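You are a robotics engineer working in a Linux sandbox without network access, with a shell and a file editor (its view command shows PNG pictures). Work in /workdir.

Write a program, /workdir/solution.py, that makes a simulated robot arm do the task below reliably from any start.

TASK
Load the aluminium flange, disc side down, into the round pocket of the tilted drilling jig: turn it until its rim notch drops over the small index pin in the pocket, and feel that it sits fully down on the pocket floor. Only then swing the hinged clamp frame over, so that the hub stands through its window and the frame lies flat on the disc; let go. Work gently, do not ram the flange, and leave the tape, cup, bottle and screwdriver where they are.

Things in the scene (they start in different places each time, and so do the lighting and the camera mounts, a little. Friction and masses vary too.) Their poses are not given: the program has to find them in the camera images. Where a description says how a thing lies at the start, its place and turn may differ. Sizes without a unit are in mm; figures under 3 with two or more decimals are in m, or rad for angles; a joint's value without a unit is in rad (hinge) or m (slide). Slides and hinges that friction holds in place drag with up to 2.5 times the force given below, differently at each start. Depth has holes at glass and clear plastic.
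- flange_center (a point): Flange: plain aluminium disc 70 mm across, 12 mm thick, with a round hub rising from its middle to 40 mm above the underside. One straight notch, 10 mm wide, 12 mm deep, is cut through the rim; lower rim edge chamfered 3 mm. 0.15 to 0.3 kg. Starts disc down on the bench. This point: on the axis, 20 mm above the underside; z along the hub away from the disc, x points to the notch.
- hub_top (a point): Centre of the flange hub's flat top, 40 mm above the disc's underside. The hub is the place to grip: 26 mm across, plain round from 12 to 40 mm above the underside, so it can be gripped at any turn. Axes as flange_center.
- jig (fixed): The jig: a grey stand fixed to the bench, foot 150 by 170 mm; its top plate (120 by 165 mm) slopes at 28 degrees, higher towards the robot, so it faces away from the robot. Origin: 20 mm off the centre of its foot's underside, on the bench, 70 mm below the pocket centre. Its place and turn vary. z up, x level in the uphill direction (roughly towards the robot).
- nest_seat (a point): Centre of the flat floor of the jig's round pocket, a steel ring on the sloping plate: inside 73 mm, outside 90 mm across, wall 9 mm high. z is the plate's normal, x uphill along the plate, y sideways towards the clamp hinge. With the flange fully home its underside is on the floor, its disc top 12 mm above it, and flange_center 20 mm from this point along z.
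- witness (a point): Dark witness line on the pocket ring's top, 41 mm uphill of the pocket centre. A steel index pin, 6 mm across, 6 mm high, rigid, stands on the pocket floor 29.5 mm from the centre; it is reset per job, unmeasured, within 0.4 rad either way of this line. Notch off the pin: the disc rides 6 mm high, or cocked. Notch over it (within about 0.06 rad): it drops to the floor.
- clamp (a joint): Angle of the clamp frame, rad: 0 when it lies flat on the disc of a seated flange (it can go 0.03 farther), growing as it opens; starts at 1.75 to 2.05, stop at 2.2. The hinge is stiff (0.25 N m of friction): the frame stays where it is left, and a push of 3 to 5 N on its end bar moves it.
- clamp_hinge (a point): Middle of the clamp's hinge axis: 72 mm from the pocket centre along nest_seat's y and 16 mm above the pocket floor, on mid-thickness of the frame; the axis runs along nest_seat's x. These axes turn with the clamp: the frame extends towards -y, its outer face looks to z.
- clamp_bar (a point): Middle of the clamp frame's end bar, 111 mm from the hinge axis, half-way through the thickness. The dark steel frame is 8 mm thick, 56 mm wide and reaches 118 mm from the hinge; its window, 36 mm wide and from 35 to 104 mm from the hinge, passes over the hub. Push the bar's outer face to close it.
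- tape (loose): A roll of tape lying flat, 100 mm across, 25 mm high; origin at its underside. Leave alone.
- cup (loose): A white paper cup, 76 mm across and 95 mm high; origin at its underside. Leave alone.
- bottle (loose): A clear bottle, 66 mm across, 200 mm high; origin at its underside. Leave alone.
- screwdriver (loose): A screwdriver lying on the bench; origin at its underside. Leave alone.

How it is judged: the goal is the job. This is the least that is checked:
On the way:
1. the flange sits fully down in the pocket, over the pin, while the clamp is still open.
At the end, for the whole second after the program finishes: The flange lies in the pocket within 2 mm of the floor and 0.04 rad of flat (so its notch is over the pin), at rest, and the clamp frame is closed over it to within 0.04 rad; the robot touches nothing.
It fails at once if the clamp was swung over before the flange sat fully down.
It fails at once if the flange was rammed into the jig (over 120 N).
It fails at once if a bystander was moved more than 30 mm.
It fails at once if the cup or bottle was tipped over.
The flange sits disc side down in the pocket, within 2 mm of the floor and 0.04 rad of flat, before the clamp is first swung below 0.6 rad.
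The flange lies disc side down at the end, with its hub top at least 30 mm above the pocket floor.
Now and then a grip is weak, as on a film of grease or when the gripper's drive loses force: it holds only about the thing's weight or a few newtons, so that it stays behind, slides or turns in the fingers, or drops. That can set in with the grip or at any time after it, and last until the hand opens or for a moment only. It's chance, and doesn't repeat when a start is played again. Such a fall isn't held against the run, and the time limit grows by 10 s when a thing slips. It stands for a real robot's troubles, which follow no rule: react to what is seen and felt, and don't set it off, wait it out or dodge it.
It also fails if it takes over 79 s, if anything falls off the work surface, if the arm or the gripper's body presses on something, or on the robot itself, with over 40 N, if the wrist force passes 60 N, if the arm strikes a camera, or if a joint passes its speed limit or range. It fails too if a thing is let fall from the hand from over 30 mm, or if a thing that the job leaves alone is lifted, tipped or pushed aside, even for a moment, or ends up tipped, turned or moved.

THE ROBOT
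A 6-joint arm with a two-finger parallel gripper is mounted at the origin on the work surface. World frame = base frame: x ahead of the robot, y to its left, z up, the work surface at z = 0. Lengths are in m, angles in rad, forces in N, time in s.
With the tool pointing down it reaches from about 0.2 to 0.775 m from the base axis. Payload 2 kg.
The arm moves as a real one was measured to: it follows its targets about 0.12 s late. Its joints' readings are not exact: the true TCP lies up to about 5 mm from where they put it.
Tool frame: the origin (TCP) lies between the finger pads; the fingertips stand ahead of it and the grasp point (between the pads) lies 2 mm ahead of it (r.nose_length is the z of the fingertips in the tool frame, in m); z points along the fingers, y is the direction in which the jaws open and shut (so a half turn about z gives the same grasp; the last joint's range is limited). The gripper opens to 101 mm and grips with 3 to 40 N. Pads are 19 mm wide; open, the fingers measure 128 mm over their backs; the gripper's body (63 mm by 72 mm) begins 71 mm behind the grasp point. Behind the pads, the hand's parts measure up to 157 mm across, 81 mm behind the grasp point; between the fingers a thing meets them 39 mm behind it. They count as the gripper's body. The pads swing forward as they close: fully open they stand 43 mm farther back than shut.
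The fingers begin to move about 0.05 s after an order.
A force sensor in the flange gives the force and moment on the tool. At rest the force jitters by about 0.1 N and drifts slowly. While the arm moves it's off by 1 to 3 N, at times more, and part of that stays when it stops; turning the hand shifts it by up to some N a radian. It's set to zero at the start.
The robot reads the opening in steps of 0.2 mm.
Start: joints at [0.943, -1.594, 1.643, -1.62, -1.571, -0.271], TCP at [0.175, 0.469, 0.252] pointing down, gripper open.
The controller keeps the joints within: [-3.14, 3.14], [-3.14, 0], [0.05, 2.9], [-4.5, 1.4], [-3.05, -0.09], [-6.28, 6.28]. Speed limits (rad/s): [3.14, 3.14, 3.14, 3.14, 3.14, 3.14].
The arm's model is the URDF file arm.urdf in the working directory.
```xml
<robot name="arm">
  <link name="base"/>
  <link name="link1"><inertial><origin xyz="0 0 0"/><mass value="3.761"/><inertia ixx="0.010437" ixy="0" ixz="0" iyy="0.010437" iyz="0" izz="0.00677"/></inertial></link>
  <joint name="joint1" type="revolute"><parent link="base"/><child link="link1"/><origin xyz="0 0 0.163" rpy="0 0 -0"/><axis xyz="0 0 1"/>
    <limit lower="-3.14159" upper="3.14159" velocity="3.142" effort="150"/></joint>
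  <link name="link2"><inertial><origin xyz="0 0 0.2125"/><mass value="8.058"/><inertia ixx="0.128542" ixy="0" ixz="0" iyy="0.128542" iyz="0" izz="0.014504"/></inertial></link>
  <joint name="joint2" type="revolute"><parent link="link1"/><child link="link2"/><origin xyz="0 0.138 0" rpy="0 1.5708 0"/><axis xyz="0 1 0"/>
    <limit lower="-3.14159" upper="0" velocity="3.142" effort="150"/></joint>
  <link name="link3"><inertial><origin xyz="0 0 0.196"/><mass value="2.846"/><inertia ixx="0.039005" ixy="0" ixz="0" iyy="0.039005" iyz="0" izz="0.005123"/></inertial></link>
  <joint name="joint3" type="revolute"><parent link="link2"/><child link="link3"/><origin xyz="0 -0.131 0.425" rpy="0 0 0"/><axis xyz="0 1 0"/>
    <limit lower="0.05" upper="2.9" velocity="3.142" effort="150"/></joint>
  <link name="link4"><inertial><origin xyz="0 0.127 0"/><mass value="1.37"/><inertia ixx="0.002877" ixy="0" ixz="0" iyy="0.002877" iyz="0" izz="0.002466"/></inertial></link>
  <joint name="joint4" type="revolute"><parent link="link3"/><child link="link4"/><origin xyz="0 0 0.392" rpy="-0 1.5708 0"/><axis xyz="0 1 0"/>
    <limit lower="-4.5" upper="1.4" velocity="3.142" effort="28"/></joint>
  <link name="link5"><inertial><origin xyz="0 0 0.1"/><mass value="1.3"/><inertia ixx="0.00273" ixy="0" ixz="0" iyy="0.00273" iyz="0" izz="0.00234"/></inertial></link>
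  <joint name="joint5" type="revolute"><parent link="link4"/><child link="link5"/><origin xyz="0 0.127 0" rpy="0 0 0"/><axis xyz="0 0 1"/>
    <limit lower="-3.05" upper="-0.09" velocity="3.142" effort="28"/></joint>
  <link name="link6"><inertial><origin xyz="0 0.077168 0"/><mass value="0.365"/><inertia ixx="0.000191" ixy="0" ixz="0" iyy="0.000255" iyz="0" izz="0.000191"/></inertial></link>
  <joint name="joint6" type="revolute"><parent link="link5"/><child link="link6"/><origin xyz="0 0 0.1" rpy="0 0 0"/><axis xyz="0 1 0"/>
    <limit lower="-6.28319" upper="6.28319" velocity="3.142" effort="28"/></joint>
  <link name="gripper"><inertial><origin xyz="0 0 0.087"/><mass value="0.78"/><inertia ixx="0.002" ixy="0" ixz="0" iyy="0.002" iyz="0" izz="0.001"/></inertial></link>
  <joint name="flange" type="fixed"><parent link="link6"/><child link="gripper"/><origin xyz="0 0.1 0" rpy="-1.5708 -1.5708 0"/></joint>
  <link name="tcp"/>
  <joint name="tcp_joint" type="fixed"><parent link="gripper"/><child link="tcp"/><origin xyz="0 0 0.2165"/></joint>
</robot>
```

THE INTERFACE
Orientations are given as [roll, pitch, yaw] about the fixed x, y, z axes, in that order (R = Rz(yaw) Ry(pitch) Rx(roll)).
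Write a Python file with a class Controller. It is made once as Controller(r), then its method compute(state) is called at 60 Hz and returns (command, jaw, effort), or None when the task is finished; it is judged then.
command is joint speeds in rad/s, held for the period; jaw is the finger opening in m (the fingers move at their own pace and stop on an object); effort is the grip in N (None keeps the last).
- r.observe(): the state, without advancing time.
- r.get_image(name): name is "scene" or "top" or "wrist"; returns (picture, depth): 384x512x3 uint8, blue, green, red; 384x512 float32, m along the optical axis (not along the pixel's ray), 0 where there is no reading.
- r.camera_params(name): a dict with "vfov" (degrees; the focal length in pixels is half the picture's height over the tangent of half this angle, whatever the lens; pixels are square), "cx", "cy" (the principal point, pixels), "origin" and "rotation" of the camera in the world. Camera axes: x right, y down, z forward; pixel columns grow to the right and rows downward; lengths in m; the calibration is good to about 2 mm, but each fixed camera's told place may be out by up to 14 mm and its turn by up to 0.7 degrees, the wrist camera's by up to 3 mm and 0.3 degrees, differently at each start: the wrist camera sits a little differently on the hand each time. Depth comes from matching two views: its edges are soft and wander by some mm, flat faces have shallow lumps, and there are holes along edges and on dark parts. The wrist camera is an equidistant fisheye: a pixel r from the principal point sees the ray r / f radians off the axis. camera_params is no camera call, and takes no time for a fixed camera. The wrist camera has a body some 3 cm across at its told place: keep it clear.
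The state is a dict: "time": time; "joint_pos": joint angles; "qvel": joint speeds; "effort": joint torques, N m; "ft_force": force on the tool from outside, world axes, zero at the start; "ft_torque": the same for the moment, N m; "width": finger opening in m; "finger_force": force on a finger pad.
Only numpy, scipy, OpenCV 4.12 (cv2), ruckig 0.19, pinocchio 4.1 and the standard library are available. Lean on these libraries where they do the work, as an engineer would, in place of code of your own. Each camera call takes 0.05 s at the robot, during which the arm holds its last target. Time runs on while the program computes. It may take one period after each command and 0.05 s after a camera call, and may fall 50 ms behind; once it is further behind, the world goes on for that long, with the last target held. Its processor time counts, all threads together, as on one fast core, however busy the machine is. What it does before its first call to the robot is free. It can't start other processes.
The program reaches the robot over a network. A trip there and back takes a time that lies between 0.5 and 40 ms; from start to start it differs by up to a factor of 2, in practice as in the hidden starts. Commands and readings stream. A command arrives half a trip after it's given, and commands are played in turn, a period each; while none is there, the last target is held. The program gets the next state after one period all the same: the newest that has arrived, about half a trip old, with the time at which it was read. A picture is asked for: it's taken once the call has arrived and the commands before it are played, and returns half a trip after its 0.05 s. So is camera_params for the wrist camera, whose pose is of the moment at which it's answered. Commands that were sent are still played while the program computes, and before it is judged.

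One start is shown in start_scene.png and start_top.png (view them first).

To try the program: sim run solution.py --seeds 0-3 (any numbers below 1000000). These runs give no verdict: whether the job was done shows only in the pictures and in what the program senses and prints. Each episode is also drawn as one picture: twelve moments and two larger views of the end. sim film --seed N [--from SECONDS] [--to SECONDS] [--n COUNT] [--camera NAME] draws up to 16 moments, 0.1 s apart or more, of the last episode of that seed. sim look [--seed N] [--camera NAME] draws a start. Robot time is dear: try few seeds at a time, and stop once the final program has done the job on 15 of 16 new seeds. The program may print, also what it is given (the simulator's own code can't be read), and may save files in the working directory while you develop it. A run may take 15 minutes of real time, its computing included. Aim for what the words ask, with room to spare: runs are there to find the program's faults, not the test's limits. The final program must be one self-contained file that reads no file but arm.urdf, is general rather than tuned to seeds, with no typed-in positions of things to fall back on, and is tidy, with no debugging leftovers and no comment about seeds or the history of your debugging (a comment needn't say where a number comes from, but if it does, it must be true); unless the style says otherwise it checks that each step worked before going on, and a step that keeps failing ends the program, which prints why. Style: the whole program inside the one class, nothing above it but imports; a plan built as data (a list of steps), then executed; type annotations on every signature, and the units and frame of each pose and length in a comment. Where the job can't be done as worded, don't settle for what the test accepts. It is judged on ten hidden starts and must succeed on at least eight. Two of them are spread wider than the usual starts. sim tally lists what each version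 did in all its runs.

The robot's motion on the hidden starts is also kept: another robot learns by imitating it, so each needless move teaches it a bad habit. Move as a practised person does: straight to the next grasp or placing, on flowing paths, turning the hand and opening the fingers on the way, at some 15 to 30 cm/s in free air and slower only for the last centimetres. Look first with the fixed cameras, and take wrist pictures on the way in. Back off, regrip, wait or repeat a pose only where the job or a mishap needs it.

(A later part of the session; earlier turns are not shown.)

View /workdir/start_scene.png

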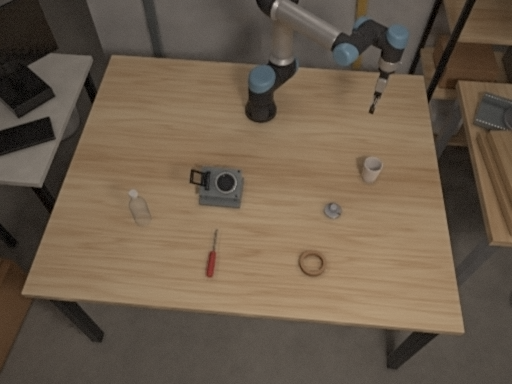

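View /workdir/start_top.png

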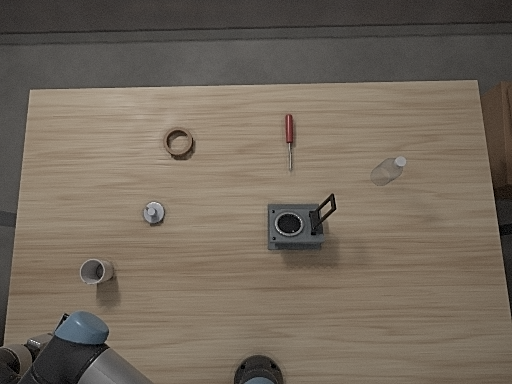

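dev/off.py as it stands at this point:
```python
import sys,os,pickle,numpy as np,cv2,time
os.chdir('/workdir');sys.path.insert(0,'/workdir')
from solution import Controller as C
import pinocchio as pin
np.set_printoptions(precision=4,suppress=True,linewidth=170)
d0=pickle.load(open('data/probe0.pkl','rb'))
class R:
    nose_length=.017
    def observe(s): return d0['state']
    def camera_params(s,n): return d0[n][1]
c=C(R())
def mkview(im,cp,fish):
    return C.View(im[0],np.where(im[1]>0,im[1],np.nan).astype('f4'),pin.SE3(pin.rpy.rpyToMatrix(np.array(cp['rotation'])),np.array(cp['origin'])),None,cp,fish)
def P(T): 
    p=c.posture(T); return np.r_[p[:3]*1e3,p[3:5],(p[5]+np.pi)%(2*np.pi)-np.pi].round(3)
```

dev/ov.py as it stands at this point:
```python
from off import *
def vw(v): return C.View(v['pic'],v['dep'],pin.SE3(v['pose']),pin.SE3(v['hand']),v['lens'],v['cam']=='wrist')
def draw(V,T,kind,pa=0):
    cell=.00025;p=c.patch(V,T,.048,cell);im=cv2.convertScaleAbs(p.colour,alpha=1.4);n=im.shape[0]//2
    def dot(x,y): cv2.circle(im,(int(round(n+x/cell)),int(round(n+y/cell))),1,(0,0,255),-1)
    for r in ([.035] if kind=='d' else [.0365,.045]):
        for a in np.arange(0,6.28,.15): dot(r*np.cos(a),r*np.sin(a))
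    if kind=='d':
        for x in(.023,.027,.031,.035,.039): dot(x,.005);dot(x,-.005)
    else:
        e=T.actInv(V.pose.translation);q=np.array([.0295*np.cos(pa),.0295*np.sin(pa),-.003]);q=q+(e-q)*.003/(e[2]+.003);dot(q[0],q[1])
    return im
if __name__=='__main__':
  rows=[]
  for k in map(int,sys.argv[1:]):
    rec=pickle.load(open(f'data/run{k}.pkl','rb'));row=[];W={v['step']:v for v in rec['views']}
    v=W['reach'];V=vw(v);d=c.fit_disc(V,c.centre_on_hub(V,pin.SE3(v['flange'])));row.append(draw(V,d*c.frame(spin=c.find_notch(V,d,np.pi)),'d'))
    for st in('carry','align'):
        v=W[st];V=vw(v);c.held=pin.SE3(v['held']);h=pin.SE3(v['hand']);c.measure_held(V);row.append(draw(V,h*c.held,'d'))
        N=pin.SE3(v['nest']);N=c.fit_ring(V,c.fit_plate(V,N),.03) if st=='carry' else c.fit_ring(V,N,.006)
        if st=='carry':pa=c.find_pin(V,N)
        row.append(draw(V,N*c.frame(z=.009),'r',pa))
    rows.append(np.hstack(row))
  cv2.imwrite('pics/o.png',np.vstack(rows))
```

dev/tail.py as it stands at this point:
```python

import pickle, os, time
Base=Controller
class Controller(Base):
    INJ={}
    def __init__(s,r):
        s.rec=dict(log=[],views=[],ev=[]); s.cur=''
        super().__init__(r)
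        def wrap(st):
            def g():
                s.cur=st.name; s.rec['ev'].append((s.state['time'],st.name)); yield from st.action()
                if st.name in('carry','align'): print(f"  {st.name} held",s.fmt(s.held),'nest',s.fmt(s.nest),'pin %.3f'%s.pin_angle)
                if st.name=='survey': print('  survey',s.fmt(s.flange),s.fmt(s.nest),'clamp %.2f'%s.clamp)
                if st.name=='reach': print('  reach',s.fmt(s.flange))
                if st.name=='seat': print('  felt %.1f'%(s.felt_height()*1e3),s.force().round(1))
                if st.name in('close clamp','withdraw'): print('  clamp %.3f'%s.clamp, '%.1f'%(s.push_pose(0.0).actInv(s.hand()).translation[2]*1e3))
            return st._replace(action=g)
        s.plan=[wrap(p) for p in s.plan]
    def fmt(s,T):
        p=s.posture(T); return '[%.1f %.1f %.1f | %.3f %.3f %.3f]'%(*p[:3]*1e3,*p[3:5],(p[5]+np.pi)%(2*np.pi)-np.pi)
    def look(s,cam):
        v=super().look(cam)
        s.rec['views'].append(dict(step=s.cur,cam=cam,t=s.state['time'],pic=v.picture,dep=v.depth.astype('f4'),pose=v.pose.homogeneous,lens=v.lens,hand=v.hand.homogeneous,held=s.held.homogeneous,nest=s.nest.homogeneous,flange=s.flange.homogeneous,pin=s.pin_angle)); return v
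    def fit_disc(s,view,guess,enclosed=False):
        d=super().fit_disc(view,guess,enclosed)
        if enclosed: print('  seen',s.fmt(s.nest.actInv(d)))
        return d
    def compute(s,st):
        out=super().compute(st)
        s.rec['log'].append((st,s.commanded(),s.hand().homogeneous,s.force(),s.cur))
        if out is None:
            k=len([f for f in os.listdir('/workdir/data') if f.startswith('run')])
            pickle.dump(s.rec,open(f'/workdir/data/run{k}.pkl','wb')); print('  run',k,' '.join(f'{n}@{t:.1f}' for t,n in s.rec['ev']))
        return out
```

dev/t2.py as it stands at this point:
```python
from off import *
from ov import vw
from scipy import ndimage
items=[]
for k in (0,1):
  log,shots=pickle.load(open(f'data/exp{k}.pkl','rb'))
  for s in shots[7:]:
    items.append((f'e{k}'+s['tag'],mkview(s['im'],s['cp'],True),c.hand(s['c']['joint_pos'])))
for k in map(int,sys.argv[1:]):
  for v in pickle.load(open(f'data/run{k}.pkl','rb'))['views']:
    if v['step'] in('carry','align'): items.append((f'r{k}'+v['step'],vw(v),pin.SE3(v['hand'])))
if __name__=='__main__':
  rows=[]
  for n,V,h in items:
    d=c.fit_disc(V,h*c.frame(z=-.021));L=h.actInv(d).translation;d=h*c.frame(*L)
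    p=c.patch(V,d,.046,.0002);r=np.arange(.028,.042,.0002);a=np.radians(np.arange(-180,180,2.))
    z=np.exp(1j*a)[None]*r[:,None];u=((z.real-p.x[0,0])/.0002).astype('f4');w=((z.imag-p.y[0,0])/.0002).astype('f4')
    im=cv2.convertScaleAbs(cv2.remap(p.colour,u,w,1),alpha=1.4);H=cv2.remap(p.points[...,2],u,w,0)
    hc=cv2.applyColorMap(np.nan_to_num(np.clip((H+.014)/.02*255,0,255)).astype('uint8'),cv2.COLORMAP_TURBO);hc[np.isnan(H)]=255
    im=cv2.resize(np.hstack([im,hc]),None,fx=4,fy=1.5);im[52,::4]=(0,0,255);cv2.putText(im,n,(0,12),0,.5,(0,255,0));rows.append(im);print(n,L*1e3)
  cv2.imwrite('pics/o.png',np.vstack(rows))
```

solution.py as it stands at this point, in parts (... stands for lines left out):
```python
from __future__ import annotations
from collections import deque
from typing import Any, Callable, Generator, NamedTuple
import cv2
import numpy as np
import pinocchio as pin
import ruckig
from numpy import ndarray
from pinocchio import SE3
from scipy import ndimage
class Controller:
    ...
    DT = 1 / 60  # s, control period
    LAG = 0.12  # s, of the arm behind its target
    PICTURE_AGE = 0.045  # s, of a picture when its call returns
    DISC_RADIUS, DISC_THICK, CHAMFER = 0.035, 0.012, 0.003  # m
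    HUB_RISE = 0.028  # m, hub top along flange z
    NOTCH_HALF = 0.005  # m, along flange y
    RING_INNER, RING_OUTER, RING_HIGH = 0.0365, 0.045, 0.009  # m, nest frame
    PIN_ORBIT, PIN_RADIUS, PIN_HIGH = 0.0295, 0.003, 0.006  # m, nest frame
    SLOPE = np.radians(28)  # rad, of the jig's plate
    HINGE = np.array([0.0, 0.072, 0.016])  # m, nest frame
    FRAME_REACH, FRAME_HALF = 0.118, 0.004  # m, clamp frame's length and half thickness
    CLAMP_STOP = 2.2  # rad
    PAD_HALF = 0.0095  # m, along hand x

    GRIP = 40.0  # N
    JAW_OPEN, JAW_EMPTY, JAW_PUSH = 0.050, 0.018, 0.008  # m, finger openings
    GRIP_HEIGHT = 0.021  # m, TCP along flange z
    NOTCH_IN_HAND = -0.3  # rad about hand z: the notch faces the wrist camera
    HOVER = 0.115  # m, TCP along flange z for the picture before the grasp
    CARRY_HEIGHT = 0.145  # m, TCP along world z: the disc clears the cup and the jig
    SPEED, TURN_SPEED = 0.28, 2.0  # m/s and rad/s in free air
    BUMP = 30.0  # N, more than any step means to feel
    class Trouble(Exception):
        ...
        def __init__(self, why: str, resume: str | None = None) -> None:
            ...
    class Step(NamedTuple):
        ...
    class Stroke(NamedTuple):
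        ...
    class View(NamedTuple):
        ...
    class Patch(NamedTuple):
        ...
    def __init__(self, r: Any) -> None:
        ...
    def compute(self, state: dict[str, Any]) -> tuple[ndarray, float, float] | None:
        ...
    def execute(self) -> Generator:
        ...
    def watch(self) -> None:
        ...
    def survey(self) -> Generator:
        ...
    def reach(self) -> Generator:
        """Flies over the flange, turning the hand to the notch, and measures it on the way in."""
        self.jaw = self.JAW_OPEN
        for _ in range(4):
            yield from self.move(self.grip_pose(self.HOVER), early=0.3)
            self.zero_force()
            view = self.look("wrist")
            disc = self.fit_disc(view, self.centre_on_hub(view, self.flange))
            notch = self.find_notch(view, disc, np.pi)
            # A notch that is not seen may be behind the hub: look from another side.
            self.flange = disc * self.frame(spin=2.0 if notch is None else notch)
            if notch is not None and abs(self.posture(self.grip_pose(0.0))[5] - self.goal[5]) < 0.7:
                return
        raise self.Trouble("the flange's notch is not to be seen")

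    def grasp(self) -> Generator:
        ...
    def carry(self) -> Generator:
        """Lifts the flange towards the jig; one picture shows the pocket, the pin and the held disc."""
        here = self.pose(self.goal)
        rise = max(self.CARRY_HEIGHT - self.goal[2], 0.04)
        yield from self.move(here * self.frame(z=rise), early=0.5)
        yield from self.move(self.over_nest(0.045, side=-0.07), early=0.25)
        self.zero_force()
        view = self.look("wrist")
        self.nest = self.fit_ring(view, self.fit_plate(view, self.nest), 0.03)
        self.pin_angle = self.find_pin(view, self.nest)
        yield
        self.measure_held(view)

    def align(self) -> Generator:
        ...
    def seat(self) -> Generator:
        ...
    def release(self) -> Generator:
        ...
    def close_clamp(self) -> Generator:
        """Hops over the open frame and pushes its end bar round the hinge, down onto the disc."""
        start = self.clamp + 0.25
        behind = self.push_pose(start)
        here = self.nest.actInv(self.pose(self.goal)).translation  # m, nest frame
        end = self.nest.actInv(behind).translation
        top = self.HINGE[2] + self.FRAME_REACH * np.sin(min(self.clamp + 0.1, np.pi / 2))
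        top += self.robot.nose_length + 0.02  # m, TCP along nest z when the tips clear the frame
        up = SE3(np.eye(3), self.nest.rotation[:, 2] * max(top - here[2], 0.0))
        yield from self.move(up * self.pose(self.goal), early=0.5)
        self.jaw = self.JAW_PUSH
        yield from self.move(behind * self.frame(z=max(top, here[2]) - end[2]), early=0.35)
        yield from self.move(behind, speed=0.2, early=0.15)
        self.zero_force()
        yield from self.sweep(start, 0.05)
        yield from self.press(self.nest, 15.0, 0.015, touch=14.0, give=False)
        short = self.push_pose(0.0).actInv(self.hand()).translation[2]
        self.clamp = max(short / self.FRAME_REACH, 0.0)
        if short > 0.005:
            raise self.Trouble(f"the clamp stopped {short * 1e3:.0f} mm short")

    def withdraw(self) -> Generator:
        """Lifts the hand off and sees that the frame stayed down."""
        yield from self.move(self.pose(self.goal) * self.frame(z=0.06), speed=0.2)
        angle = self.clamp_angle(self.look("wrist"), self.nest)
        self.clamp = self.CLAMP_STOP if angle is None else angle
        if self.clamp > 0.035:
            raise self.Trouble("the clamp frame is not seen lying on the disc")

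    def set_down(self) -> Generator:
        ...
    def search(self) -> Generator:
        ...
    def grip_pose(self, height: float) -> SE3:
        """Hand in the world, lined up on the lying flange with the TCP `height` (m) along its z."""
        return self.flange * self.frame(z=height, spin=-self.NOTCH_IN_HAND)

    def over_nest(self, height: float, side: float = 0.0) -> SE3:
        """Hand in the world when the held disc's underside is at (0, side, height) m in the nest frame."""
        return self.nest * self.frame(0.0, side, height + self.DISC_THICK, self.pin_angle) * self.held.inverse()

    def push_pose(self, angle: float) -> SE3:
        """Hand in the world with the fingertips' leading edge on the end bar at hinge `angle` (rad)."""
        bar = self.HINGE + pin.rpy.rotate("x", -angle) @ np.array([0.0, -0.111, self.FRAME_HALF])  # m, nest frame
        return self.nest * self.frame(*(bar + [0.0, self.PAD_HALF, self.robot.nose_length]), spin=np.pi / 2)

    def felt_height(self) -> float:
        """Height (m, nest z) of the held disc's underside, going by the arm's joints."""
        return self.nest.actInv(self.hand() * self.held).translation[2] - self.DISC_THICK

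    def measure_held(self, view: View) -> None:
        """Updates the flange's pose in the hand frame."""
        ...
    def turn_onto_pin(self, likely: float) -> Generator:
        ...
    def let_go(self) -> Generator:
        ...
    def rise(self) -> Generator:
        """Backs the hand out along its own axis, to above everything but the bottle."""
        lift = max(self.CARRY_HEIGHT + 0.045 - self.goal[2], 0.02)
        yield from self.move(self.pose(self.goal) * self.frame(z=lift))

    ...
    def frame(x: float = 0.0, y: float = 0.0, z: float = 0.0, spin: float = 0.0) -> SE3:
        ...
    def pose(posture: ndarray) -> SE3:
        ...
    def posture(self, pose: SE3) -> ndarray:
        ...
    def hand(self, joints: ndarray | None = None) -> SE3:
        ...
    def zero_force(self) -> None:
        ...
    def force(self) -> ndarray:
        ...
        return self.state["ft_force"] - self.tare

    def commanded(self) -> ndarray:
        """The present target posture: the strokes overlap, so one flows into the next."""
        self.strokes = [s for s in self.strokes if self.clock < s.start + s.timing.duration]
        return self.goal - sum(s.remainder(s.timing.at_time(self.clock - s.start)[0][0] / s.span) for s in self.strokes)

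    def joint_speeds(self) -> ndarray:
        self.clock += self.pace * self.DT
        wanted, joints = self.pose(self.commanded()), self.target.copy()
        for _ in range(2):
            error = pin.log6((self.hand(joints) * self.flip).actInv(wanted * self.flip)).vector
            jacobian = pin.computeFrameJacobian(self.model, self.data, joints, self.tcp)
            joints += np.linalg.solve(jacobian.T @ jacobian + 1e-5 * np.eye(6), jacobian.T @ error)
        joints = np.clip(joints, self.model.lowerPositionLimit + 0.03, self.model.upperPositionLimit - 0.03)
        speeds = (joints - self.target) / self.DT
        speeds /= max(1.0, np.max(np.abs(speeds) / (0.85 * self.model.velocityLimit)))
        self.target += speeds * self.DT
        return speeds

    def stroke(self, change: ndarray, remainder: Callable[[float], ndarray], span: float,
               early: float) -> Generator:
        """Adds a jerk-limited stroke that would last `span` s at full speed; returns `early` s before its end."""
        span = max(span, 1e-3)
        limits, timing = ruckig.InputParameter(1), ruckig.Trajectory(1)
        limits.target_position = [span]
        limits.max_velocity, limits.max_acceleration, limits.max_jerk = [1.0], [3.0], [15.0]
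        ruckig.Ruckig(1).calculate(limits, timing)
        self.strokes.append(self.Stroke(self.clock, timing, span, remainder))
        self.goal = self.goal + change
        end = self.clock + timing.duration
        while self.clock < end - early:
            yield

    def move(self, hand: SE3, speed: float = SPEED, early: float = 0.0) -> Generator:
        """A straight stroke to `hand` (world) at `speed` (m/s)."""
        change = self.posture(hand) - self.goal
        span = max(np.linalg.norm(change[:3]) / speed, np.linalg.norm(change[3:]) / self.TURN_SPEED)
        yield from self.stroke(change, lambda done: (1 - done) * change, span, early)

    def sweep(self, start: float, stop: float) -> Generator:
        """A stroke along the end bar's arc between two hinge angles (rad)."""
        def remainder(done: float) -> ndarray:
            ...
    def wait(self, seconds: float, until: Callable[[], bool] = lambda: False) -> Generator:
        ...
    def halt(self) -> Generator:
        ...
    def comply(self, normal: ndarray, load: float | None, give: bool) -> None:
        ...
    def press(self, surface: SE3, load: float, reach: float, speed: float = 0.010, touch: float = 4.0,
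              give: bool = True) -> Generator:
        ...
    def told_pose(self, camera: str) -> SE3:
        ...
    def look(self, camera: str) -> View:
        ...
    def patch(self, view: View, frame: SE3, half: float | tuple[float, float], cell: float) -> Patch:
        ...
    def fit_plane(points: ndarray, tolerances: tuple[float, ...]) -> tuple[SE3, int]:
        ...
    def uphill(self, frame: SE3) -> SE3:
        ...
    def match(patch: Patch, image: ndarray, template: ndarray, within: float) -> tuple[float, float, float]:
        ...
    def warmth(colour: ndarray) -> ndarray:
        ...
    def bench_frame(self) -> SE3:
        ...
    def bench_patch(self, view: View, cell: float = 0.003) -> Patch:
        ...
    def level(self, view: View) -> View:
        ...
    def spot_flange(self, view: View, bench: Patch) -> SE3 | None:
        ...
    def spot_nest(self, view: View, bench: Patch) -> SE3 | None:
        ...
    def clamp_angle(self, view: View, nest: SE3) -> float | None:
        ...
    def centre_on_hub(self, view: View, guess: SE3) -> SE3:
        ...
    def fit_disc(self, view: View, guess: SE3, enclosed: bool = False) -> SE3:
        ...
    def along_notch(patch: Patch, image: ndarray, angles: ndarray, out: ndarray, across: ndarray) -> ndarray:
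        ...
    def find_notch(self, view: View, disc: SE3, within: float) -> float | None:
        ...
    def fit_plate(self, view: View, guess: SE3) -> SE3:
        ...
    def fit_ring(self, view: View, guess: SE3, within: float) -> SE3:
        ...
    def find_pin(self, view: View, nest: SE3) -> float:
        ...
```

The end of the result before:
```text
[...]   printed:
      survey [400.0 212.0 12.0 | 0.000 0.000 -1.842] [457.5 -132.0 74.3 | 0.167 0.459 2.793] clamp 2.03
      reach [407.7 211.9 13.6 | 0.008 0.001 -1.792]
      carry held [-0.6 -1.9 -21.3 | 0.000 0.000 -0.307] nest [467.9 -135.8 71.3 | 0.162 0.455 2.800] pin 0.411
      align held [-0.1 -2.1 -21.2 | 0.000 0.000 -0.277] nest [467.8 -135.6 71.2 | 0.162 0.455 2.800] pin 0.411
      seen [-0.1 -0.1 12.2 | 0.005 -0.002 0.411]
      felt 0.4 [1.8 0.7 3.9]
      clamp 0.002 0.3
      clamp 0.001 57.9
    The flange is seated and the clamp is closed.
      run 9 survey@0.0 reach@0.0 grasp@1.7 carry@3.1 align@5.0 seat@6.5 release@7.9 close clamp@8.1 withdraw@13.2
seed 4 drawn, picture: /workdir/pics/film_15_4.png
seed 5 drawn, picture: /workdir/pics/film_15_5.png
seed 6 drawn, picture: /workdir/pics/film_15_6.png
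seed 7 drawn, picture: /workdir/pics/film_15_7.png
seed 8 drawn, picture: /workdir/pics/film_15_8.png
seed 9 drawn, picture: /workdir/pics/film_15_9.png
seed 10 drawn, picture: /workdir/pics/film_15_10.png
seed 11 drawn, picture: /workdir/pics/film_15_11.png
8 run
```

```bash
cd /workdir; sim film --seed 8 --from 8.4 --to 11.6 --n 12 --camera wrist;  sim film --seed 8 --from 8.4 --to 11.6 --n 12 --camera scene
```

View /workdir/pics/film_15_8.png

```text
picture: /workdir/pics/part_0_8.png
picture: /workdir/pics/part_1_8.png
```

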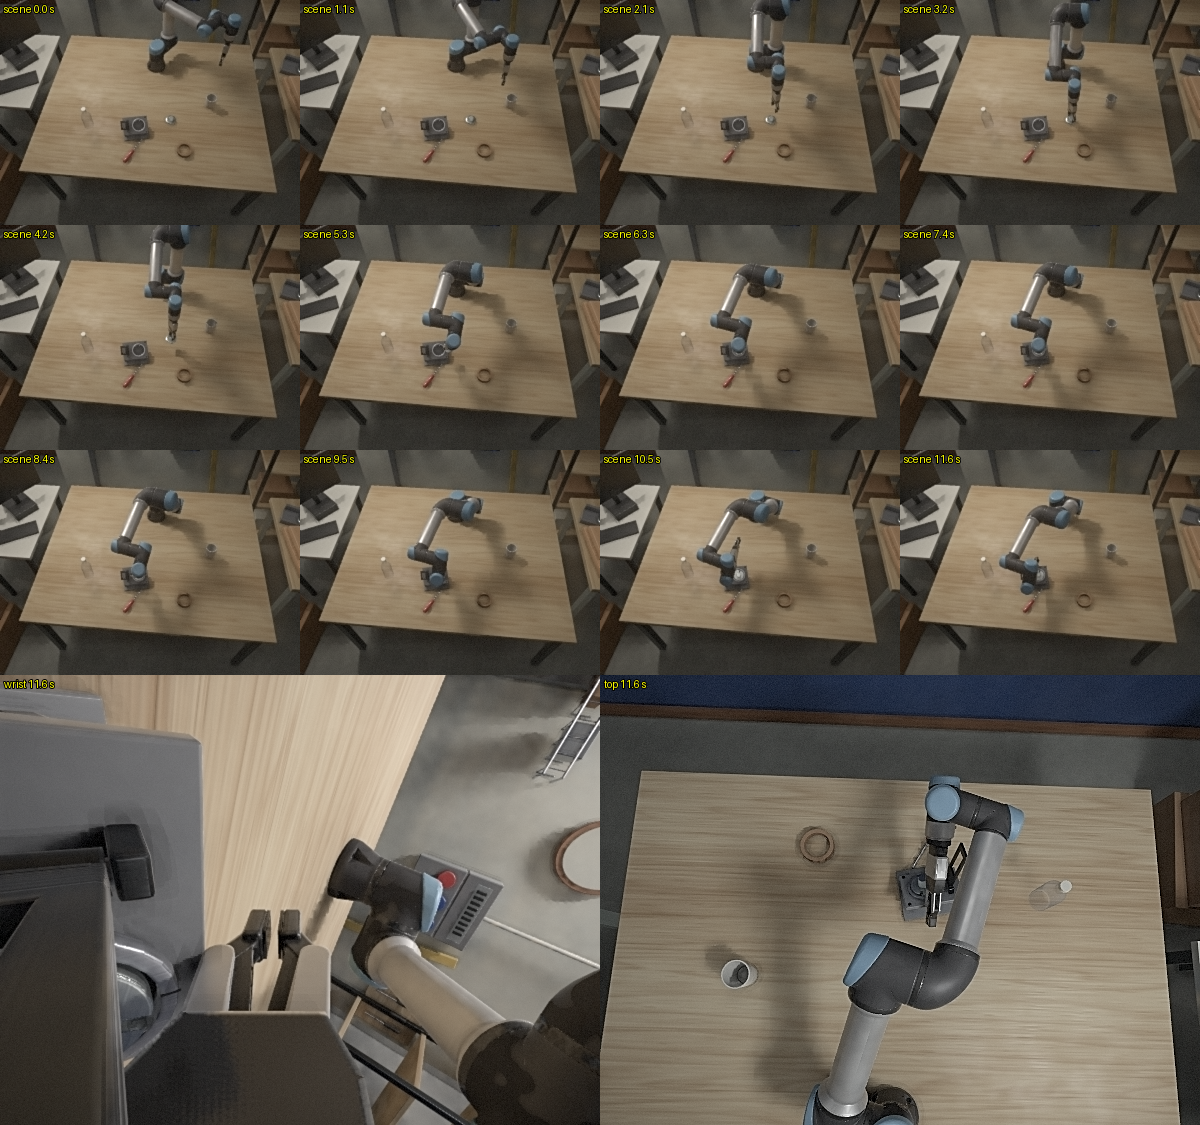

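```bash
cd /workdir; python3 - <<'E'
s=open('solution.py').read()
def rep(a,b,n=1):
    global s
    assert s.count(a)>=1,a
    s=s.replace(a,b)
a=s.index("    def joint_speeds");b=s.index("    def stroke(")
s=s[:a]+'''    def solve(self, hand: SE3, rounds: int) -> tuple[ndarray, float]:
        """Joints (rad) near the present target that put the hand at `hand` (world), and the miss (m and rad)."""
        joints = self.target.copy()
        for done in range(rounds + 1):
            miss = pin.log6((self.hand(joints) * self.flip).actInv(hand * self.flip)).vector
            if done == rounds or np.linalg.norm(miss) < 1e-6:
                break
            jacobian = pin.computeFrameJacobian(self.model, self.data, joints, self.tcp)
            change = np.linalg.solve(jacobian.T @ jacobian + 1e-5 * np.eye(6), jacobian.T @ miss)
            joints += change / max(1.0, np.max(np.abs(change)) / 0.4)
        return joints, float(np.linalg.norm(miss))

    def in_reach(self, hand: SE3, bend: float) -> bool:
        """Whether the arm gets to `hand` (world) with its elbow still bent by `bend` (rad)."""
        unspun = hand * self.frame(spin=self.commanded()[5] - self.posture(hand)[5])
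        joints, miss = self.solve(unspun, 12)
        return miss < 1e-3 and joints[2] > bend

    def raised(self, hand: SE3, angle: float) -> SE3:
        """`hand` (world) swung about the fingertips by up to `angle` (rad) towards upright."""
        posture = self.posture(hand * self.frame(z=-self.robot.nose_length))
        posture[3:5] *= max(0.0, 1 - angle / max(np.linalg.norm(posture[3:5]), 1e-9))
        return self.pose(posture) * self.frame(z=self.robot.nose_length)

    def relief(self, hand: SE3) -> float:
        """The least swing towards upright (rad) that brings `hand` (world) into easy reach."""
        return next((angle for angle in np.arange(0.0, self.SLOPE, 0.07)
                     if self.in_reach(self.raised(hand, angle), 0.55)), self.SLOPE)

    def joint_speeds(self) -> ndarray:
        """Speeds (rad/s) that take the joint targets to the commanded posture within one period."""
        self.clock += self.pace * self.DT
        joints, _ = self.solve(self.pose(self.commanded()), 2)
        joints = np.clip(joints, self.model.lowerPositionLimit + 0.03, self.model.upperPositionLimit - 0.03)
        speeds = (joints - self.target) / self.DT
        speeds /= max(1.0, np.max(np.abs(speeds) / (0.8 * self.model.velocityLimit)))
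        self.target += speeds * self.DT
        return speeds

'''+s[b:]
rep('''    def move(self, hand: SE3, speed: float = SPEED, early: float = 0.0) -> Generator:
        """A straight stroke to `hand` (world) at `speed` (m/s)."""
''','''    def move(self, hand: SE3, speed: float = SPEED, early: float = 0.0, loose: bool = False) -> Generator:
        """A straight stroke to `hand` (world) at `speed` (m/s); `loose`: the lean may give way to the arm's reach."""
        if loose:
            hand = self.raised(hand, self.relief(hand))
        if not self.in_reach(hand, 0.15):
            raise self.Trouble("the next pose is out of the arm's reach")
''')
rep("self.move(here * self.frame(z=rise), early=0.5)","self.move(here * self.frame(z=rise), early=0.5, loose=True)")
rep("side=-0.07), early=0.25)","side=-0.07), early=0.25, loose=True)")
rep("self.move(self.grip_pose(self.HOVER), early=0.3)","self.move(self.grip_pose(self.HOVER), early=0.3, loose=True)")
rep("self.frame(z=0.06), speed=0.2)","self.frame(z=0.06), speed=0.2, loose=True)")
rep("self.frame(z=lift))","self.frame(z=lift), loose=True)")
a=s.index("        start = self.clamp + 0.25");b=s.index("        yield from self.press(self.nest, 15.0")
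s=s[:a]+'''        start = min(self.clamp, self.CLAMP_STOP) + 0.25
        swing = max(self.relief(self.push_pose(angle, 0.0)) for angle in (start, min(start, np.pi / 2)))
        behind = self.push_pose(start, swing)
        top = self.HINGE[2] + self.FRAME_REACH * np.sin(min(self.clamp + 0.1, np.pi / 2))
        top += self.robot.nose_length + 0.02  # m, TCP along nest z when the fingertips clear the frame

        def lifted(hand: SE3) -> SE3:
            rise = max(top - self.nest.actInv(hand).translation[2], 0.0)
            return self.frame(*(rise * self.nest.rotation[:, 2])) * hand

        yield from self.move(lifted(self.pose(self.goal)), early=0.5, loose=True)
        self.jaw = self.JAW_PUSH
        yield from self.move(lifted(behind), early=0.35, loose=True)
        yield from self.move(behind, speed=0.2, early=0.2)
        self.zero_force()
        yield from self.sweep(start, 0.05, swing)
'''+s[b:]
rep("short = self.push_pose(0.0).actInv(self.hand()).translation[2]","short = (self.hand().translation - self.push_pose(0.0, swing).translation) @ self.nest.rotation[:, 2]  # m")
a=s.index("    def push_pose");b=s.index("    def felt_height")
s=s[:a]+'''    def push_pose(self, angle: float, swing: float) -> SE3:
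        """Hand in the world with the fingertips' leading edge on the end bar at hinge `angle` (rad).

        The hand stands along the nest's z, but for a `swing` (rad) towards upright.
        """
        bar = self.HINGE + pin.rpy.rotate("x", -angle) @ np.array([0.0, -self.BAR, self.FRAME_HALF])  # m, nest frame
        tcp = bar + [0.0, self.PAD_HALF, self.robot.nose_length + self.TIPS_HALF * np.sin(swing)]  # m, nest frame
        return self.raised(self.nest * self.frame(*tcp, spin=np.pi / 2), swing)

'''+s[b:]
rep("    PAD_HALF = 0.0095  # m, along hand x","    BAR = 0.111  # m, from the hinge to the middle of the end bar\n    PAD_HALF, TIPS_HALF = 0.0095, 0.011  # m, of the nearly shut fingertips along hand x and y")
a=s.index("    def sweep");b=s.index("    def wait")
s=s[:a]+'''    def sweep(self, start: float, stop: float, swing: float) -> Generator:
        """A stroke along the end bar's arc between two hinge angles (rad); `swing` as in push_pose."""
        end = self.push_pose(stop, swing).translation  # m, world

        def remainder(done: float) -> ndarray:
            return np.r_[end - self.push_pose(start + done * (stop - start), swing).translation, 0.0, 0.0, 0.0]

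        yield from self.stroke(remainder(0.0), remainder, (start - stop) * self.BAR / 0.15, 0.1)

'''+s[b:]
rep("self.clamp = max(short / self.FRAME_REACH, 0.0)","self.clamp = max(short / self.BAR, 0.0)")
open('solution.py','w').write(s)
t=open('dev/tail.py').read().replace("s.push_pose(0.0)","s.push_pose(0.0,0.0)");open('dev/tail.py','w').write(t)
E
cd dev; cat > t4.py <<'E'
from off import *
for x in (.40,.5,.58,.62,.65,.68,.70):
  for y,yaw in((0,0),(-.2,.35),(-.2,-.35),(.15,.3)):
    c.nest=pin.SE3(pin.rpy.rpyToMatrix(0,-c.SLOPE,np.pi+yaw),np.array([x,y,.07]));c.held=c.frame(z=-.021,spin=-.3)
    c.target=d0['state']['joint_pos'].copy();c.goal=c.posture(c.hand(c.target))
    H=c.frame(.5,0,.15,3.);c.target,_=c.solve(H,40);c.goal=c.posture(H);t=time.process_time()
    print(x,y,yaw,'look relief %.2f'%c.relief(c.over_nest(.045,-.07)),'align',c.in_reach(c.over_nest(.022),.15),'seat',c.in_reach(c.over_nest(0),.15),'arc %.2f'%c.relief(c.push_pose(1.57,0)),'hop %.2f'%c.relief(c.push_pose(2.3,0)*c.frame(z=.06)),'%.3f'%(time.process_time()-t))
from ov import *
I=[]
for k in range(0,10):
    v=[v for v in pickle.load(open(f'data/run{k}.pkl','rb'))['views'] if v['step']=='seat'][0]
    p=c.patch(vw(v),pin.SE3(v['nest'])*c.frame(z=.012,spin=v['pin'])*c.frame(.03),.016,.0001);I.append(cv2.convertScaleAbs(p.colour,alpha=1.5))
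cv2.imwrite('pics/o.png',np.vstack([np.hstack(I[:5]),np.hstack(I[5:])]))
E
python3 t4.py
```

View /workdir/pics/o.png

```text
0.4 0 0 look relief 0.00 align True seat True arc 0.00 hop 0.00 0.001
0.4 -0.2 0.35 look relief 0.00 align True seat True arc 0.00 hop 0.00 0.001
0.4 -0.2 -0.35 look relief 0.00 align True seat True arc 0.00 hop 0.00 0.001
0.4 0.15 0.3 look relief 0.00 align True seat True arc 0.00 hop 0.00 0.001
0.5 0 0 look relief 0.00 align True seat True arc 0.00 hop 0.00 0.001
0.5 -0.2 0.35 look relief 0.00 align True seat True arc 0.00 hop 0.14 0.001
0.5 -0.2 -0.35 look relief 0.00 align True seat True arc 0.00 hop 0.00 0.001
0.5 0.15 0.3 look relief 0.00 align True seat True arc 0.00 hop 0.00 0.001
0.58 0 0 look relief 0.00 align True seat True arc 0.07 hop 0.14 0.002
0.58 -0.2 0.35 look relief 0.00 align True seat True arc 0.14 hop 0.42 0.003
0.58 -0.2 -0.35 look relief 0.00 align True seat True arc 0.14 hop 0.28 0.003
0.58 0.15 0.3 look relief 0.00 align True seat True arc 0.14 hop 0.21 0.002
0.62 0 0 look relief 0.00 align True seat True arc 0.14 hop 0.28 0.003
0.62 -0.2 0.35 look relief 0.00 align True seat True arc 0.28 hop 0.49 0.004
0.62 -0.2 -0.35 look relief 0.07 align True seat True arc 0.28 hop 0.35 0.004
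0.62 0.15 0.3 look relief 0.00 align True seat True arc 0.21 hop 0.35 0.003
0.65 0 0 look relief 0.07 align True seat True arc 0.28 hop 0.35 0.004
0.65 -0.2 0.35 look relief 0.00 align True seat True arc 0.42 hop 0.49 0.005
0.65 -0.2 -0.35 look relief 0.21 align True seat True arc 0.35 hop 0.42 0.005
0.65 0.15 0.3 look relief 0.14 align True seat True arc 0.28 hop 0.42 0.005
0.68 0 0 look relief 0.14 align True seat True arc 0.35 hop 0.42 0.005
0.68 -0.2 0.35 look relief 0.07 align True seat True arc 0.49 hop 0.49 0.005
0.68 -0.2 -0.35 look relief 0.28 align False seat False arc 0.42 hop 0.49 0.006
0.68 0.15 0.3 look relief 0.21 align False seat True arc 0.42 hop 0.49 0.006
0.7 0 0 look relief 0.21 align False seat True arc 0.42 hop 0.49 0.006
0.7 -0.2 0.35 look relief 0.14 align False seat True arc 0.49 hop 0.49 0.006
0.7 -0.2 -0.35 look relief 0.35 align False seat False arc 0.42 hop 0.49 0.006
0.7 0.15 0.3 look relief 0.28 align False seat False arc 0.42 hop 0.49 0.007
```

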